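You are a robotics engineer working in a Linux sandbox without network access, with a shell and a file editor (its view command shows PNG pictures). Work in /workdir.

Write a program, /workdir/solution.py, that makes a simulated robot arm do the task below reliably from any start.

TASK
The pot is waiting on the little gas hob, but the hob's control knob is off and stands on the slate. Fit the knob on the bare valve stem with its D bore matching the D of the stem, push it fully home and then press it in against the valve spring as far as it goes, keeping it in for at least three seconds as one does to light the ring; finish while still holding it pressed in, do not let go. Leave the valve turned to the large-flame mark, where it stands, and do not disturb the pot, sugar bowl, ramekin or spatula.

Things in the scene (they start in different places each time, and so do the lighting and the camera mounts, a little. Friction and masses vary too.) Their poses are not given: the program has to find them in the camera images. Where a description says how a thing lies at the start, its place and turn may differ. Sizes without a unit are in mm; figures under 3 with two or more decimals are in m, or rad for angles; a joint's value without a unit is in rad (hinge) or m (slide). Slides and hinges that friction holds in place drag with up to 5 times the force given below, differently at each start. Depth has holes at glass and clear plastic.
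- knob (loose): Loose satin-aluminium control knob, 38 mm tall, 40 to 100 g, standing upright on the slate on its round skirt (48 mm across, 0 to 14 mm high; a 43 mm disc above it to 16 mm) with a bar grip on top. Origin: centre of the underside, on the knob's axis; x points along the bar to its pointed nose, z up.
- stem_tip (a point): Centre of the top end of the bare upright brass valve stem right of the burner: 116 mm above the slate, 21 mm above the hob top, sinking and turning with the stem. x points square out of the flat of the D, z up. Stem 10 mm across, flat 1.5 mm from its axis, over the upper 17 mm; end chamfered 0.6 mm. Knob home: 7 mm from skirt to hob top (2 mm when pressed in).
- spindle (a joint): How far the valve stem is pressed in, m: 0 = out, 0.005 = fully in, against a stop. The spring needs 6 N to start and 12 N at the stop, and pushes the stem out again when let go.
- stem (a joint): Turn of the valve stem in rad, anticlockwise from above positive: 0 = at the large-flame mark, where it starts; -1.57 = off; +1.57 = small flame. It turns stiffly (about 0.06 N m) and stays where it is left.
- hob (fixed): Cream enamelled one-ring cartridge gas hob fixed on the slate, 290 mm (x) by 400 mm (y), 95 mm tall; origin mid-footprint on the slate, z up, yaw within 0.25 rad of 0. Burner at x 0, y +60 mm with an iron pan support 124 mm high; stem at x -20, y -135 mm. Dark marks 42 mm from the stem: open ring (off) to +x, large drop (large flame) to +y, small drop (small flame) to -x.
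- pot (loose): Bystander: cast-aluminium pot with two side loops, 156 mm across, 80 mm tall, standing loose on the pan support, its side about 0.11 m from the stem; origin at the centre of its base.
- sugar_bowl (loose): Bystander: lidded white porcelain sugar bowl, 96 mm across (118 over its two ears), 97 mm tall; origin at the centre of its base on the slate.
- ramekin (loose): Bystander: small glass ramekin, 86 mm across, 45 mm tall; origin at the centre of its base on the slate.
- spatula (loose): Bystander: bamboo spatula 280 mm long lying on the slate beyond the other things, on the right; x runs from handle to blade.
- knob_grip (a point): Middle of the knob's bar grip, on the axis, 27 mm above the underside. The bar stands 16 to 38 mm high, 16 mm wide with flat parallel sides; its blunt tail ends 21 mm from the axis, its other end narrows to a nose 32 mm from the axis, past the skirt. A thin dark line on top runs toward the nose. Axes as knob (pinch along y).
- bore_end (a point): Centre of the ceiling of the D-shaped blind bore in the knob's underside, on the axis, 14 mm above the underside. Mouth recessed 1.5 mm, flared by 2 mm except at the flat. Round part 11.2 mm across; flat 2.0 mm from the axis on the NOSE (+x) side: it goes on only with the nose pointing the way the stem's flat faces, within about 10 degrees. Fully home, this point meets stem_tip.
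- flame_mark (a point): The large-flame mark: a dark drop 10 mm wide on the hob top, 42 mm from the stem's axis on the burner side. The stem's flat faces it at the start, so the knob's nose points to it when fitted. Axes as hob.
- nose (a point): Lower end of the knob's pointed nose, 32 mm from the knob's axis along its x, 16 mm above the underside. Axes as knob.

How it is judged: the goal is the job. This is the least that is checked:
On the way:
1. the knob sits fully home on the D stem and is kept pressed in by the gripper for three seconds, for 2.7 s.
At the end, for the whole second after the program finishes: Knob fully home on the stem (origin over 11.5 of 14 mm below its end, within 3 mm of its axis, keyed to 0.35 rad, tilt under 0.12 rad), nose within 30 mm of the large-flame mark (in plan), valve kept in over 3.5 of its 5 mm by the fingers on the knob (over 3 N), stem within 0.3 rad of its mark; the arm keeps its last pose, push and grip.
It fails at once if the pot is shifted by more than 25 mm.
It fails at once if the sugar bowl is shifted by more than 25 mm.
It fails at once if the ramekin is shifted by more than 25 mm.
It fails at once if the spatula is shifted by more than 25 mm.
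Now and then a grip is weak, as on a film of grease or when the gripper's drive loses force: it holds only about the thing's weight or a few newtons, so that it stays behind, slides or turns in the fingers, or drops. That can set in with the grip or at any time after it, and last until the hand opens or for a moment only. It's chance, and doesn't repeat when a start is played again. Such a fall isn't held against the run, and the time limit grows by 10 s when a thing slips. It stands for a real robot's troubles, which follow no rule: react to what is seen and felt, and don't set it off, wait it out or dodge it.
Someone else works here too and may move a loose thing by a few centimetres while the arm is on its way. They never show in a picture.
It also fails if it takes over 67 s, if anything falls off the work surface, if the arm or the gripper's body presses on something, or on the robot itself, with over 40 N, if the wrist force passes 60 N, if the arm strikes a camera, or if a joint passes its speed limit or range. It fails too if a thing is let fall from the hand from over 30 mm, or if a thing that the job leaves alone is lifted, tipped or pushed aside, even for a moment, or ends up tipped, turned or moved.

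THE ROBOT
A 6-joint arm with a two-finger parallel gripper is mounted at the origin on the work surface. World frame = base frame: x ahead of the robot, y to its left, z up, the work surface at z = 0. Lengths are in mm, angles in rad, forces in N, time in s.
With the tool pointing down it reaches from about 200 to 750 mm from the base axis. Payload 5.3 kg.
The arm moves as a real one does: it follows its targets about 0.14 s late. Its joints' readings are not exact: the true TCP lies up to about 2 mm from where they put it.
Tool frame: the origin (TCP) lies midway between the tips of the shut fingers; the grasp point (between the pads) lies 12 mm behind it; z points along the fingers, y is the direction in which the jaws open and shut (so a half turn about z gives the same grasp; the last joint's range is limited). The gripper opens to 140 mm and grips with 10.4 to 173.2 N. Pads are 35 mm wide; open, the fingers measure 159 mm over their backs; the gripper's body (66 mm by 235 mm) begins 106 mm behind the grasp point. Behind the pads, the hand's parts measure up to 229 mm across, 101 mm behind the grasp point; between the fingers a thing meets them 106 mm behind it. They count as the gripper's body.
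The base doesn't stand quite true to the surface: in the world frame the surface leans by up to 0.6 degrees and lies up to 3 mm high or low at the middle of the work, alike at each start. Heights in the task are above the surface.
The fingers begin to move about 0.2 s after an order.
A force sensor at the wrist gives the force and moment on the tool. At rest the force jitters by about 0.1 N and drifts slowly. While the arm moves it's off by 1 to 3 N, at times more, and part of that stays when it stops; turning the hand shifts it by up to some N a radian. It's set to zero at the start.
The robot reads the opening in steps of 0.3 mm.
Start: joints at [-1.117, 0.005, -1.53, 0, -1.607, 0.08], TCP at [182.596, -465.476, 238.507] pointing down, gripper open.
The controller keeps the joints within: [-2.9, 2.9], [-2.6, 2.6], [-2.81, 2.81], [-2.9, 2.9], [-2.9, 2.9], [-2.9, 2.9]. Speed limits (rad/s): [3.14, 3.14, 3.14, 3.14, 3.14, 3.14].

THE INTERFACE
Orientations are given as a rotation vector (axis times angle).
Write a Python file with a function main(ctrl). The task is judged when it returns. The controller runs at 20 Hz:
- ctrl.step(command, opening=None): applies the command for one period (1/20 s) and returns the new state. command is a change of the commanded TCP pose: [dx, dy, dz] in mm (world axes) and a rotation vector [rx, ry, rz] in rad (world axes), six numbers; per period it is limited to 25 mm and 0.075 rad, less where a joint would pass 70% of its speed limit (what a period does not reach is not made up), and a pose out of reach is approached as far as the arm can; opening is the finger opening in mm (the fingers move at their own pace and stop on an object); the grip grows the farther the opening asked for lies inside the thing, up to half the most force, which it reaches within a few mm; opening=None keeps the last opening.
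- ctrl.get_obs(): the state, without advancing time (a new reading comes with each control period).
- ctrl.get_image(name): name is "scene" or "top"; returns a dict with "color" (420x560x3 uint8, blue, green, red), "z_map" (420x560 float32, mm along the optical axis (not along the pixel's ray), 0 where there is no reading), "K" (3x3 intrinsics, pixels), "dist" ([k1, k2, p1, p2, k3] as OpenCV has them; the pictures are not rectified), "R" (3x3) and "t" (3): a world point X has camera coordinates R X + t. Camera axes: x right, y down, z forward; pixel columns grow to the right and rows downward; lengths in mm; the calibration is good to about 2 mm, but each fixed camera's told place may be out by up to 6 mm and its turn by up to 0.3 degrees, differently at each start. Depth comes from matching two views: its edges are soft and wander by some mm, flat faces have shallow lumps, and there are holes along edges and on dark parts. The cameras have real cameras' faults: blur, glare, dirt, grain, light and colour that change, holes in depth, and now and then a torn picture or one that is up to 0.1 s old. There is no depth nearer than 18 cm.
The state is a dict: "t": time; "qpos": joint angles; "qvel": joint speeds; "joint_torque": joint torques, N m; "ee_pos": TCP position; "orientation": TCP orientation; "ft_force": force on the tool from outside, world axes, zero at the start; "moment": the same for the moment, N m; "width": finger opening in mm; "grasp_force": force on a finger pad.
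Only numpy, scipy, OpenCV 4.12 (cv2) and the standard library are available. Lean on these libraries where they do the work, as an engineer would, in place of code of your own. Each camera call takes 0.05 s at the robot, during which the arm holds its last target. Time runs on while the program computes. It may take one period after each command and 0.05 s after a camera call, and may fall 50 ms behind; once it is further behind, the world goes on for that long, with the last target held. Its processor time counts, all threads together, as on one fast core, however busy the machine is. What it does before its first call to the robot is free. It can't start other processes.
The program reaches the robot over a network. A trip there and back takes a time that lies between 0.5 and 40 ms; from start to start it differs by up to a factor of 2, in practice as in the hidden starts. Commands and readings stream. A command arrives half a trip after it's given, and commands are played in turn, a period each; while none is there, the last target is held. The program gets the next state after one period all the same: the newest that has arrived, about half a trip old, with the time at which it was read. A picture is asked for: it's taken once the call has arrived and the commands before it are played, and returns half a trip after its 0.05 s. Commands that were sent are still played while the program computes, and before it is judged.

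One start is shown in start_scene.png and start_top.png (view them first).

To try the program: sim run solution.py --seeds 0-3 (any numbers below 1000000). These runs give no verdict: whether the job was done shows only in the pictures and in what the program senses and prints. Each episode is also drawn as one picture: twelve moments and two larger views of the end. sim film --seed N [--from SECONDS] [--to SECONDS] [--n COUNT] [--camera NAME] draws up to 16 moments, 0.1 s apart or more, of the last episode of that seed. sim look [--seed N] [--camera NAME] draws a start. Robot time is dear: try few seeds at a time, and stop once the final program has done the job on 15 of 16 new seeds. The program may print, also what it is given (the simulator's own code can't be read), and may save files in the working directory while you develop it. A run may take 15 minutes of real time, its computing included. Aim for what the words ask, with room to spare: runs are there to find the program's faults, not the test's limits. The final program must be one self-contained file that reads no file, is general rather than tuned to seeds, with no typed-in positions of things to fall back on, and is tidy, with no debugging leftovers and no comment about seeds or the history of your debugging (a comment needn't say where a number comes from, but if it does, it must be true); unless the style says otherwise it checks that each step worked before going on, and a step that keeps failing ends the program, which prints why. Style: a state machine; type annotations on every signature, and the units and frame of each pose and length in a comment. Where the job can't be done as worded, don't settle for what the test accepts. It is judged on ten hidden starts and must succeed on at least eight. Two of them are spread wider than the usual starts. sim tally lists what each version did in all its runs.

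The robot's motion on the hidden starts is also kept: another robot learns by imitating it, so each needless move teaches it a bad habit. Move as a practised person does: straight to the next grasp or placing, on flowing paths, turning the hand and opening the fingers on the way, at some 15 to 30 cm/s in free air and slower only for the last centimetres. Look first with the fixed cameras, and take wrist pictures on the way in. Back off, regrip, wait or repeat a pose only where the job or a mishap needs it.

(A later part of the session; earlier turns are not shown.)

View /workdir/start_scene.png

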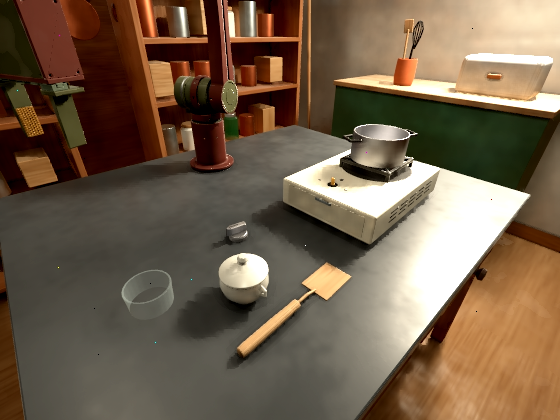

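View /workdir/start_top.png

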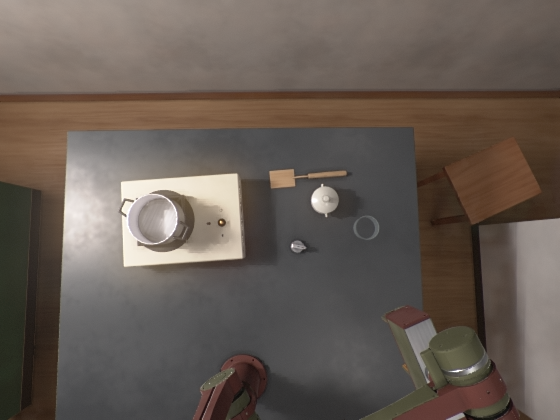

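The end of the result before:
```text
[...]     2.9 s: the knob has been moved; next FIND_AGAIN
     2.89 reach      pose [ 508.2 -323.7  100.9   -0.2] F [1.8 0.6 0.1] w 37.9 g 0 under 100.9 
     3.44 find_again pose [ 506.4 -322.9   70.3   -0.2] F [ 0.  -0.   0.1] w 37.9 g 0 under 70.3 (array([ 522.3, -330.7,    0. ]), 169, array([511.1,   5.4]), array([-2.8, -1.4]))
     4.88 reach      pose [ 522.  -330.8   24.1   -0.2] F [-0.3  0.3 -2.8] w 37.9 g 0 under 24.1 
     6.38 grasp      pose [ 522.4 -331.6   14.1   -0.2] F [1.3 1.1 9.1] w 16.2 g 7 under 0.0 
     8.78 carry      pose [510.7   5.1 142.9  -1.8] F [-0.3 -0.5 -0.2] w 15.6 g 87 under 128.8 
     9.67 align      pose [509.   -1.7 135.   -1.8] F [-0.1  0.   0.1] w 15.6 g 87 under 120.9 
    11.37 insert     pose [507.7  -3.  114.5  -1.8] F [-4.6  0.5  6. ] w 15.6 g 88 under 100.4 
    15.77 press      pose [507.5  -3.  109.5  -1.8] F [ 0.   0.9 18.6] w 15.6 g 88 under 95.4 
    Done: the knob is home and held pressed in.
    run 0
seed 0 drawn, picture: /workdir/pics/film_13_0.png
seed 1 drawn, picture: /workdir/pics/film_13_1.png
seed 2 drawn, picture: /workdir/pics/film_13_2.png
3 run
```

```bash
cd /workdir; cat > lg.py <<'E'
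import pickle,sys,numpy as np
np.set_printoptions(precision=2,suppress=True,linewidth=200,floatmode='fixed')
r=pickle.load(open(f'd/run{sys.argv[1]}.pkl','rb')); t0,t1,st=float(sys.argv[2]),float(sys.argv[3]),int(sys.argv[4])
for i,(s,c,z,o) in enumerate(r['log']):
    if t0<=o['t']<=t1 and i%st==0: print(f"{o['t']:.2f} {s:7s}",c[:3],o['ee_pos'],o['ft_force']-z,f"{o['width']:.1f} {o['grasp_force']:.0f}")
E
python3 lg.py 1 3.2 5.6 1; python3 lg.py 1 8.3 16.5 2; echo;  python3 lg.py 2 9 20 4
```

View /workdir/pics/film_13_0.png

```text
3.23 reach   [ 532.83 -360.66   31.28] [ 533.99 -360.83   57.68] [-1.25 -1.56  0.52] 37.9 0
3.27 reach   [ 532.83 -360.66   27.03] [ 533.72 -360.61   50.22] [-0.98 -0.72  0.04] 37.9 0
3.33 reach   [ 532.83 -360.66   24.02] [ 533.39 -360.40   43.16] [-0.55 -1.42 -1.13] 37.9 0
3.38 reach   [ 532.83 -360.66   22.17] [ 532.99 -360.42   37.02] [-1.73 -1.00 -1.48] 37.9 0
3.42 reach   [ 532.83 -360.66   21.27] [ 532.68 -360.63   32.10] [-1.78 -0.72 -0.82] 37.9 0
3.48 reach   [ 532.83 -360.66   21.01] [ 532.54 -360.70   28.40] [-1.40 -0.44 -1.32] 37.9 0
3.52 reach   [ 532.83 -360.66   21.00] [ 532.55 -360.71   25.88] [-1.05 -0.51 -1.35] 37.9 0
3.58 grasp   [ 532.83 -360.66   20.60] [ 532.62 -360.70   24.40] [ 0.19 -0.04  0.45] 37.9 0
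3.62 grasp   [ 532.83 -360.66   20.20] [ 532.74 -360.76   23.69] [ 0.01 -0.01  0.47] 37.9 0
3.67 grasp   [ 532.83 -360.66   19.80] [ 532.87 -360.83   23.35] [0.03 0.05 1.02] 37.9 0
3.73 grasp   [ 532.83 -360.66   19.40] [ 532.97 -360.87   23.06] [-0.06  0.01  1.15] 37.9 0
3.77 grasp   [ 532.83 -360.66   19.00] [ 533.02 -360.89   22.72] [ 0.19 -0.01  1.23] 37.9 0
3.83 grasp   [ 532.83 -360.66   18.60] [ 533.02 -360.88   22.35] [ 0.28 -0.03  1.18] 37.9 0
3.88 grasp   [ 532.83 -360.66   18.20] [ 533.02 -360.87   21.95] [0.30 0.09 1.22] 37.9 0
3.92 grasp   [ 532.83 -360.66   17.80] [ 532.99 -360.84   21.52] [0.05 0.15 1.03] 37.9 0
3.98 grasp   [ 532.83 -360.66   17.40] [ 532.94 -360.84   21.08] [0.10 0.03 1.18] 37.9 0
4.03 grasp   [ 532.83 -360.66   17.00] [ 532.94 -360.81   20.63] [0.02 0.31 1.22] 37.9 0
4.08 grasp   [ 532.83 -360.66   16.60] [ 532.92 -360.82   20.22] [0.21 0.08 1.33] 37.9 0
4.12 grasp   [ 532.83 -360.66   16.20] [ 532.90 -360.80   19.77] [ 0.16 -0.11  1.12] 37.9 0
4.17 grasp   [ 532.83 -360.66   15.80] [ 532.86 -360.81   19.34] [ 0.16 -0.00  1.22] 37.9 0
4.22 grasp   [ 532.83 -360.66   15.40] [ 532.86 -360.80   18.92] [ 0.29 -0.06  1.27] 37.9 0
4.28 grasp   [ 532.83 -360.66   15.00] [ 532.86 -360.79   18.51] [0.36 0.06 1.33] 37.9 0
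4.33 grasp   [ 532.83 -360.66   14.60] [ 532.85 -360.78   18.10] [0.08 0.11 1.03] 37.9 0
4.38 grasp   [ 532.83 -360.66   14.20] [ 532.86 -360.79   17.70] [0.05 0.26 1.12] 37.9 0
4.42 grasp   [ 532.83 -360.66   13.80] [ 532.84 -360.77   17.27] [-0.01  0.11  1.02] 37.9 0
4.47 grasp   [ 532.83 -360.66   13.40] [ 532.86 -360.78   16.88] [0.31 0.32 0.94] 37.9 0
4.53 grasp   [ 532.83 -360.66   13.00] [ 532.85 -360.78   16.48] [0.27 0.29 1.11] 37.9 0
4.58 grasp   [ 532.83 -360.66   12.60] [ 532.86 -360.78   16.09] [0.20 0.13 1.06] 37.9 0
4.62 grasp   [ 532.83 -360.66   12.20] [ 532.87 -360.79   15.69] [ 0.22 -0.07  1.15] 37.9 0
4.67 grasp   [ 532.83 -360.66   11.80] [ 532.88 -360.82   15.33] [-0.18 -0.02  3.08] 37.9 1
4.72 grasp   [ 532.83 -360.66   13.72] [ 532.83 -361.09   15.18] [-0.26  0.65  4.86] 37.9 2
4.78 grasp   [ 532.83 -360.66   14.32] [ 532.82 -361.20   15.06] [-0.51  1.54  6.58] 37.9 3
4.83 grasp   [ 532.83 -360.66   14.32] [ 532.83 -361.20   15.07] [-0.61  1.73  6.56] 37.9 3
4.88 grasp   [ 532.83 -360.66   14.32] [ 532.81 -361.19   15.06] [-0.50  1.61  6.63] 37.9 3
4.92 grasp   [ 532.83 -360.66   14.32] [ 532.83 -361.20   15.08] [-0.53  1.62  6.60] 37.9 3
4.97 grasp   [ 532.83 -360.66   14.32] [ 532.81 -361.23   15.07] [-0.85  0.48  6.49] 37.6 3
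5.03 grasp   [ 532.83 -360.66   14.32] [ 532.79 -361.51   15.22] [-0.19 -0.41 14.63] 29.7 7
5.08 grasp   [ 532.83 -360.66   14.32] [ 532.63 -361.81   15.28] [ 1.31  1.55 15.92] 17.6 9
5.12 carry   [ 532.83 -360.66   14.53] [ 532.64 -361.82   15.28] [-0.46  0.19 15.85] 15.9 87
5.17 carry   [ 532.83 -360.66   15.85] [ 532.64 -361.82   15.29] [-0.34  0.22 15.88] 15.9 87
5.22 carry   [ 532.83 -360.66   19.12] [ 532.65 -361.81   15.28] [-0.30  0.28 15.81] 15.9 87
5.28 carry   [ 532.83 -360.66   24.82] [ 532.62 -361.81   15.28] [-0.33  0.22 15.83] 15.9 87
5.33 carry   [ 532.83 -360.66   33.12] [ 532.63 -361.81   15.28] [-0.24  0.25 15.84] 15.9 87
5.38 carry   [ 532.83 -360.66   43.85] [ 532.32 -361.60   15.45] [ 2.03 -0.78  0.70] 15.9 86
5.42 carry   [ 532.83 -360.66   56.53] [ 530.20 -360.34   16.84] [-0.40  0.39 -3.95] 15.9 86
5.47 carry   [ 532.83 -360.61   70.32] [ 528.58 -359.41   22.36] [-0.95  0.49 -3.48] 15.9 86
5.53 carry   [ 532.82 -360.01   84.32] [ 528.58 -359.42   31.83] [-0.36 -0.07 -0.71] 15.9 86
5.58 carry   [ 532.79 -358.28   98.23] [ 529.19 -359.78   43.45] [-0.28 -0.05  0.07] 15.9 86
8.30 align   [528.78   0.04 132.79] [528.48   2.07 140.97] [ 0.29 -0.57  0.28] 15.9 86
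8.40 align   [528.78   0.04 131.72] [528.81   2.13 138.55] [-0.02 -0.56  0.29] 15.9 86
8.50 align   [528.78   0.04 131.67] [528.84   2.12 136.19] [ 0.10 -0.30 -0.01] 15.9 86
8.60 insert  [528.78   0.04 130.47] [528.63   2.11 134.37] [ 0.09 -0.55  0.01] 15.9 86
8.70 insert  [528.78   0.04 129.27] [528.54   1.61 132.85] [ 0.04 -0.63  0.31] 15.9 86
8.80 insert  [528.78   0.04 128.07] [528.41   1.12 131.16] [ 0.25 -0.32  0.04] 15.9 86
8.90 insert  [528.78   0.04 126.87] [528.32   0.73 129.59] [ 0.00 -0.54  0.01] 15.9 86
9.00 insert  [528.78   0.04 125.67] [528.27   0.51 128.19] [-0.05 -0.63  0.43] 15.9 86
9.10 insert  [528.78   0.04 124.47] [528.26   0.39 126.92] [-0.56 -0.26  2.61] 15.9 87
9.20 search  [528.77   0.04 123.79] [528.38   0.38 126.29] [-1.47 -0.33  6.27] 15.9 87
9.30 search  [528.74   0.03 123.79] [528.40   0.36 125.36] [-1.70 -0.15  7.07] 15.9 87
9.40 search  [528.70   0.03 123.79] [528.43   0.36 125.05] [-1.77 -0.03  7.70] 15.9 87
9.50 search  [528.78   0.04 123.79] [528.40   0.35 124.93] [-1.85 -0.02  7.68] 15.9 88
9.60 search  [528.81   0.43 123.79] [528.41   0.36 124.92] [-1.75 -0.03  7.83] 15.9 88
9.70 search  [528.14   0.51 123.79] [528.41   0.36 124.92] [-1.79 -0.06  7.82] 15.9 88
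9.80 search  [527.63  -0.29 123.79] [528.35   0.36 124.82] [0.11 0.20 8.07] 15.9 87
9.90 search  [527.94  -1.21 123.79] [528.30   0.35 124.26] [0.60 0.23 8.41] 15.9 88
10.00 search  [528.77  -1.72 123.79] [528.21  -0.09 124.07] [-0.20  1.79  8.60] 15.9 88
10.10 search  [529.75  -1.69 123.79] [528.20  -0.75 124.08] [0.06 1.50 8.87] 15.9 88
10.20 search  [530.59  -1.17 123.79] [528.16  -1.14 123.73] [0.93 1.20 9.56] 15.9 88
10.30 search  [531.11  -0.32 123.79] [527.95  -1.23 122.78] [ 1.84 -0.14 10.78] 15.9 88
10.40 search  [531.22   0.66 123.79] [527.77  -1.26 121.95] [ 2.30  0.03 11.28] 15.9 88
10.50 search  [530.94   1.61 123.79] [527.86  -1.26 121.72] [-1.02 -0.16 13.13] 15.9 88
10.60 search  [530.33   2.39 123.79] [527.88  -1.25 121.72] [-1.28 -0.26 13.38] 15.9 88
10.70 search  [529.49   2.91 123.79] [527.89  -1.24 121.71] [-1.31 -0.37 13.34] 15.9 88
10.80 search  [528.51   3.12 123.79] [527.90  -1.23 121.74] [-2.09 -0.84 11.98] 15.9 88
10.90 search  [527.53   3.01 123.79] [527.94  -1.16 121.77] [-1.10 -1.27 11.27] 15.9 88
11.00 search  [526.62   2.59 123.79] [527.96  -1.15 121.80] [-0.92 -1.51 11.38] 15.9 88
11.10 search  [525.88   1.93 123.79] [527.83  -1.16 121.69] [ 2.23 -1.11 14.52] 15.9 89
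11.20 search  [525.36   1.08 123.79] [527.49  -1.17 121.67] [ 3.45  0.22 14.20] 15.9 88
11.30 search  [525.09   0.12 123.79] [526.83  -1.22 121.70] [ 2.49 -0.17 14.67] 15.9 88
11.40 search  [525.10  -0.87 123.79] [526.34  -1.27 121.72] [ 2.23 -0.21 14.63] 15.9 89
11.50 search  [525.36  -1.83 123.79] [526.14  -1.28 121.72] [ 3.03  0.05 14.13] 15.9 88
11.60 search  [525.86  -2.70 123.79] [526.07  -1.52 121.70] [ 0.24  2.55 15.71] 15.9 89
11.70 search  [526.56  -3.41 123.79] [526.08  -2.12 121.71] [-0.12  2.98 16.51] 15.9 89
11.80 search  [527.41  -3.93 123.79] [526.08  -2.83 121.74] [ 0.03  3.21 17.34] 15.9 89
11.90 search  [528.36  -4.23 123.79] [526.08  -3.49 121.73] [ 0.33  3.37 17.43] 15.9 89
12.00 search  [529.35  -4.31 123.79] [526.08  -4.00 121.73] [ 0.21  3.71 17.58] 15.9 89
12.10 search  [530.33  -4.16 123.79] [526.18  -4.36 121.84] [-1.73  1.62 12.64] 15.9 88
12.20 search  [531.26  -3.79 123.79] [526.84  -4.62 121.81] [-2.90  0.04 14.48] 15.9 89
12.30 search  [532.09  -3.23 123.79] [527.78  -4.64 121.80] [-3.49 -0.35 14.10] 15.9 89
12.40 search  [532.77  -2.50 123.79] [528.73  -4.58 121.82] [-3.38 -0.37 14.05] 15.9 89
12.50 search  [533.29  -1.65 123.79] [529.56  -4.51 121.80] [-2.75 -0.32 13.99] 15.9 89
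12.60 search  [533.62  -0.71 123.79] [530.26  -4.47 121.80] [-2.61 -0.34 14.14] 15.9 89
12.70 search  [533.75   0.28 123.79] [530.77  -4.43 121.80] [-2.79 -0.79 14.13] 15.9 89
12.80 search  [533.69   1.27 123.79] [531.11  -4.37 121.83] [-2.55 -1.43 14.09] 15.9 89
12.90 search  [533.42   2.23 123.79] [531.30  -3.86 121.84] [-0.35 -3.13 12.33] 15.9 88
13.00 search  [532.98   3.13 123.79] [531.30  -3.07 121.84] [ 0.02 -3.24 11.86] 15.9 88
13.10 search  [532.37   3.92 123.79] [531.31  -2.17 121.84] [ 0.03 -2.76 11.35] 15.9 88
13.20 search  [531.63   4.58 123.79] [531.31  -1.27 121.84] [-0.07 -2.92 11.68] 15.9 88
13.30 search  [530.77   5.10 123.79] [531.32  -0.46 121.85] [ 0.10 -3.03 11.25] 15.9 88
13.40 search  [529.84   5.45 123.79] [531.32   0.26 121.84] [-0.07 -2.54 11.36] 15.9 88
13.50 search  [528.85   5.62 123.79] [531.29   0.80 121.82] [ 1.01 -2.86 12.03] 15.9 88
13.60 search  [527.86   5.62 123.79] [530.69   1.25 121.57] [ 2.45 -1.20 13.65] 15.9 89
13.70 search  [526.87   5.44 123.79] [529.67   1.51 121.41] [ 2.55 -0.38 12.77] 15.9 88
13.80 search  [525.94   5.09 123.79] [528.50   1.65 121.19] [ 3.13  1.29 11.79] 15.9 88
13.90 search  [525.08   4.58 123.79] [526.43   2.34 119.95] [ 1.07 14.02  2.73] 15.9 88
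14.00 insert  [527.00   2.07 123.19] [525.83   2.56 119.55] [ 3.57 14.71  2.19] 15.9 88
14.10 insert  [527.14   2.65 121.99] [525.84   2.54 119.55] [ 3.13 14.78  2.47] 15.9 88
14.20 insert  [527.24   3.24 120.79] [525.93   2.54 119.54] [-0.46 14.47  3.01] 15.9 88
14.30 insert  [527.19   3.84 119.59] [526.04   2.54 119.37] [-2.24 14.01  4.69] 15.9 88
14.40 press   [527.15   4.01 118.89] [526.04   2.55 118.59] [-2.58 13.64  4.37] 15.9 88
14.50 press   [527.12   4.19 118.19] [526.02   2.55 117.81] [-2.75 14.18  4.61] 15.9 88
14.60 press   [527.09   4.37 117.49] [526.01   2.56 117.20] [-2.90 14.23  4.54] 15.9 88
14.70 press   [527.05   4.54 116.79] [526.01   2.56 116.64] [-2.89 14.14  4.48] 15.9 88
14.80 press   [527.01   4.72 116.09] [526.00   2.56 116.08] [-3.01 14.18  4.63] 15.9 88
14.90 press   [526.97   4.90 115.39] [526.01   2.56 115.53] [-3.16 14.11  4.47] 15.9 88
15.00 press   [526.94   5.07 114.69] [525.99   2.55 114.96] [-3.16 14.21  4.52] 15.9 88
15.10 press   [526.90   5.25 113.99] [525.99   2.56 114.42] [-3.22 14.58  5.62] 15.9 88
15.20 press   [526.86   5.42 113.29] [526.00   2.60 113.96] [-3.40 11.73  6.23] 15.9 89
15.30 press   [526.80   5.60 112.61] [526.00   2.64 113.46] [-3.37  9.80  6.69] 15.9 89
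15.40 press   [526.75   5.75 111.95] [526.00   2.67 112.95] [-3.40  8.58  7.44] 15.9 89
15.50 press   [526.70   5.88 111.33] [526.00   2.68 112.45] [-3.40  7.47  7.93] 15.9 89
15.60 press   [526.64   5.99 110.74] [525.99   2.71 111.98] [-3.36  6.38  8.52] 15.9 89
15.70 press   [526.59   6.09 110.17] [526.00   2.72 111.52] [-3.44  5.98  9.02] 15.9 89
15.80 press   [526.54   6.18 109.62] [526.00   2.73 111.08] [-3.46  5.43  9.44] 15.9 89
15.90 press   [526.49   6.26 109.11] [526.00   2.76 110.67] [-3.48  4.74  9.92] 15.9 89
16.00 press   [526.44   6.32 108.61] [526.01   2.77 110.26] [-3.58  4.24 10.59] 15.9 89
16.10 press   [526.39   6.38 108.15] [526.00   2.76 109.87] [-3.43  3.76 11.00] 15.9 89
16.20 press   [526.34   6.43 107.70] [526.00   2.78 109.51] [-3.64  3.18 11.31] 15.9 90
16.30 press   [526.29   6.48 107.29] [526.03   2.77 109.28] [-4.43  2.93 15.36] 15.9 90
16.40 press   [526.22   6.52 107.12] [526.04   2.79 109.21] [-5.69  2.67 19.29] 15.9 91
16.50 press   [526.13   6.56 107.12] [526.05   2.79 109.14] [-6.15  2.52 21.90] 15.9 91

9.05 insert  [580.25  57.52 127.98] [579.65  57.53 132.09] [ 0.55 -0.22 -0.35] 15.6 92
9.25 insert  [580.25  57.52 125.58] [579.47  57.28 128.67] [ 0.51 -0.05 -0.06] 15.6 92
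9.45 search  [580.25  57.52 123.41] [579.55  57.25 126.54] [-1.13 -0.21  5.79] 15.6 93
9.65 search  [580.24  57.52 123.41] [579.73  57.28 125.47] [-1.23 -0.53  6.88] 15.6 93
9.85 search  [580.28  57.92 123.41] [579.76  57.29 125.37] [-1.17 -0.40  7.15] 15.6 93
10.05 search  [579.10  57.20 123.41] [579.73  57.29 125.20] [ 0.52 -0.05  7.59] 15.6 93
10.25 search  [580.24  55.76 123.41] [579.58  56.89 124.29] [0.06 1.50 8.25] 15.6 93
10.45 search  [582.06  56.32 123.41] [579.63  55.83 123.89] [1.02 1.35 9.27] 15.6 93
10.65 search  [582.69  58.15 123.41] [579.32  55.67 121.97] [-0.31 -0.23 10.98] 15.6 93
10.85 search  [581.80  59.88 123.41] [579.62  55.72 121.73] [-2.19 -0.52 12.22] 15.6 93
11.05 search  [579.98  60.61 123.41] [579.62  55.72 121.74] [-2.24 -1.24 12.31] 15.6 93
11.25 search  [578.09  60.08 123.41] [579.62  56.09 121.74] [ 0.43 -2.48 11.30] 15.6 93
11.45 search  [576.83  58.57 123.41] [579.11  56.06 121.64] [ 3.14  0.23 16.05] 15.6 94
11.65 search  [576.57  56.61 123.41] [577.97  55.86 121.64] [ 3.59  0.31 16.12] 15.6 94
11.85 search  [577.33  54.79 123.41] [577.59  55.79 121.63] [ 3.20  0.18 16.19] 15.6 94
12.05 search  [578.88  53.56 123.41] [577.61  54.90 121.61] [-0.12  3.62 17.21] 15.6 94
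12.25 search  [580.82  53.18 123.41] [577.72  53.69 121.61] [-0.17  3.44 17.42] 15.6 94
12.45 search  [582.73  53.70 123.41] [578.49  53.00 121.71] [-2.25  0.16 12.53] 15.6 93
12.65 search  [584.24  54.98 123.41] [580.57  53.21 121.73] [-2.26 -0.37 12.30] 15.6 93
12.85 search  [585.09  56.78 123.41] [582.39  53.51 121.75] [-2.05 -0.37 12.05] 15.6 93
13.05 search  [585.16  58.76 123.41] [583.47  53.69 121.77] [-2.24 -0.52 12.26] 15.6 93
13.25 search  [584.45  60.62 123.41] [583.73  54.48 121.84] [ 0.54 -2.27 11.19] 15.6 93
13.45 search  [583.10  62.07 123.41] [583.56  56.20 121.82] [ 0.29 -2.77 11.28] 15.6 93
13.65 search  [581.31  62.93 123.41] [583.39  57.77 121.81] [ 0.58 -2.47 11.07] 15.6 93
13.85 search  [579.33  63.10 123.41] [582.93  58.79 121.64] [ 3.38 -1.82 15.91] 15.6 94
14.05 search  [577.41  62.57 123.41] [580.88  59.10 121.62] [ 3.44 -0.17 16.40] 15.6 94
14.25 search  [575.78  61.43 123.41] [578.62  58.79 121.60] [ 3.12  0.24 16.65] 15.6 94
14.45 search  [574.63  59.80 123.41] [576.63  58.42 121.57] [ 3.41  0.67 15.68] 15.6 94
14.65 search  [574.07  57.90 123.41] [575.18  58.17 121.55] [ 2.73  0.15 15.86] 15.6 94
14.85 search  [574.14  55.91 123.41] [574.81  57.72 121.54] [ 1.36  3.39 17.00] 15.6 94
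15.05 search  [574.83  54.04 123.41] [574.79  56.12 121.55] [-0.19  3.05 18.05] 15.6 94
15.25 search  [576.05  52.47 123.41] [575.00  54.27 121.57] [-0.22  3.78 18.21] 15.6 94
15.45 search  [577.69  51.34 123.41] [575.15  52.59 121.55] [-0.29  3.80 18.25] 15.6 94
15.65 search  [579.60  50.75 123.41] [575.48  51.20 121.74] [-1.37  1.71 11.00] 15.6 93
15.85 search  [581.59  50.73 123.41] [577.26  50.37 121.68] [-2.25  0.30 11.69] 15.6 93
16.05 search  [583.50  51.28 123.41] [579.60  50.34 121.68] [-2.37 -0.59 11.43] 15.6 93
16.25 search  [585.18  52.35 123.41] [581.89  50.70 121.71] [-2.30 -0.41 11.44] 15.6 93
16.45 search  [586.51  53.84 123.41] [583.94  51.02 121.71] [-1.96 -0.43 11.43] 15.6 93
16.65 search  [587.37  55.64 123.41] [585.59  51.29 121.69] [-2.61 -0.53 11.63] 15.6 93
16.85 search  [587.73  57.60 123.41] [586.73  51.72 121.69] [-0.80 -1.77 10.84] 15.6 93
17.05 search  [587.55  59.58 123.41] [587.30  53.36 121.85] [-0.05 -2.29 11.06] 15.6 93
17.25 search  [586.86  61.45 123.41] [587.22  55.27 121.89] [ 0.26 -2.36 10.88] 15.6 93
17.45 search  [585.71  63.08 123.41] [587.04  57.20 121.88] [ 0.35 -2.45 11.33] 15.6 93
17.65 search  [584.18  64.37 123.41] [586.86  58.96 121.88] [ 0.21 -2.61 11.03] 15.6 93
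17.85 search  [582.38  65.23 123.41] [586.54  60.47 121.71] [ 2.45 -1.84 14.70] 15.6 94
18.05 search  [580.43  65.61 123.41] [585.01  61.37 121.60] [ 3.36 -1.00 16.37] 15.6 94
18.25 search  [578.44  65.51 123.41] [582.62  61.81 121.47] [ 2.69 -0.45 15.99] 15.6 94
18.45 search  [576.53  64.93 123.41] [580.17  61.71 121.36] [ 2.43  0.50 15.71] 15.6 94
18.65 search  [574.82  63.91 123.41] [577.88  61.30 121.35] [ 2.43  0.36 15.32] 15.6 94
18.85 search  [573.39  62.51 123.41] [575.73  60.91 121.24] [ 3.17  0.54 14.68] 15.6 94
19.05 search  [572.34  60.82 123.41] [573.99  60.58 121.32] [ 2.31  0.12 15.15] 15.6 94
19.25 search  [571.70  58.92 123.41] [572.72  60.32 121.43] [ 3.37  1.79 15.66] 15.6 94
19.45 search  [571.52  56.94 123.41] [571.92  58.94 121.47] [ 1.03  2.48 16.77] 15.6 94
19.65 search  [571.78  54.96 123.41] [571.71  57.09 121.53] [-0.15  2.99 17.27] 15.6 94
19.85 search  [572.49  53.09 123.41] [571.90  55.15 121.55] [-0.23  3.08 17.70] 15.6 94
```

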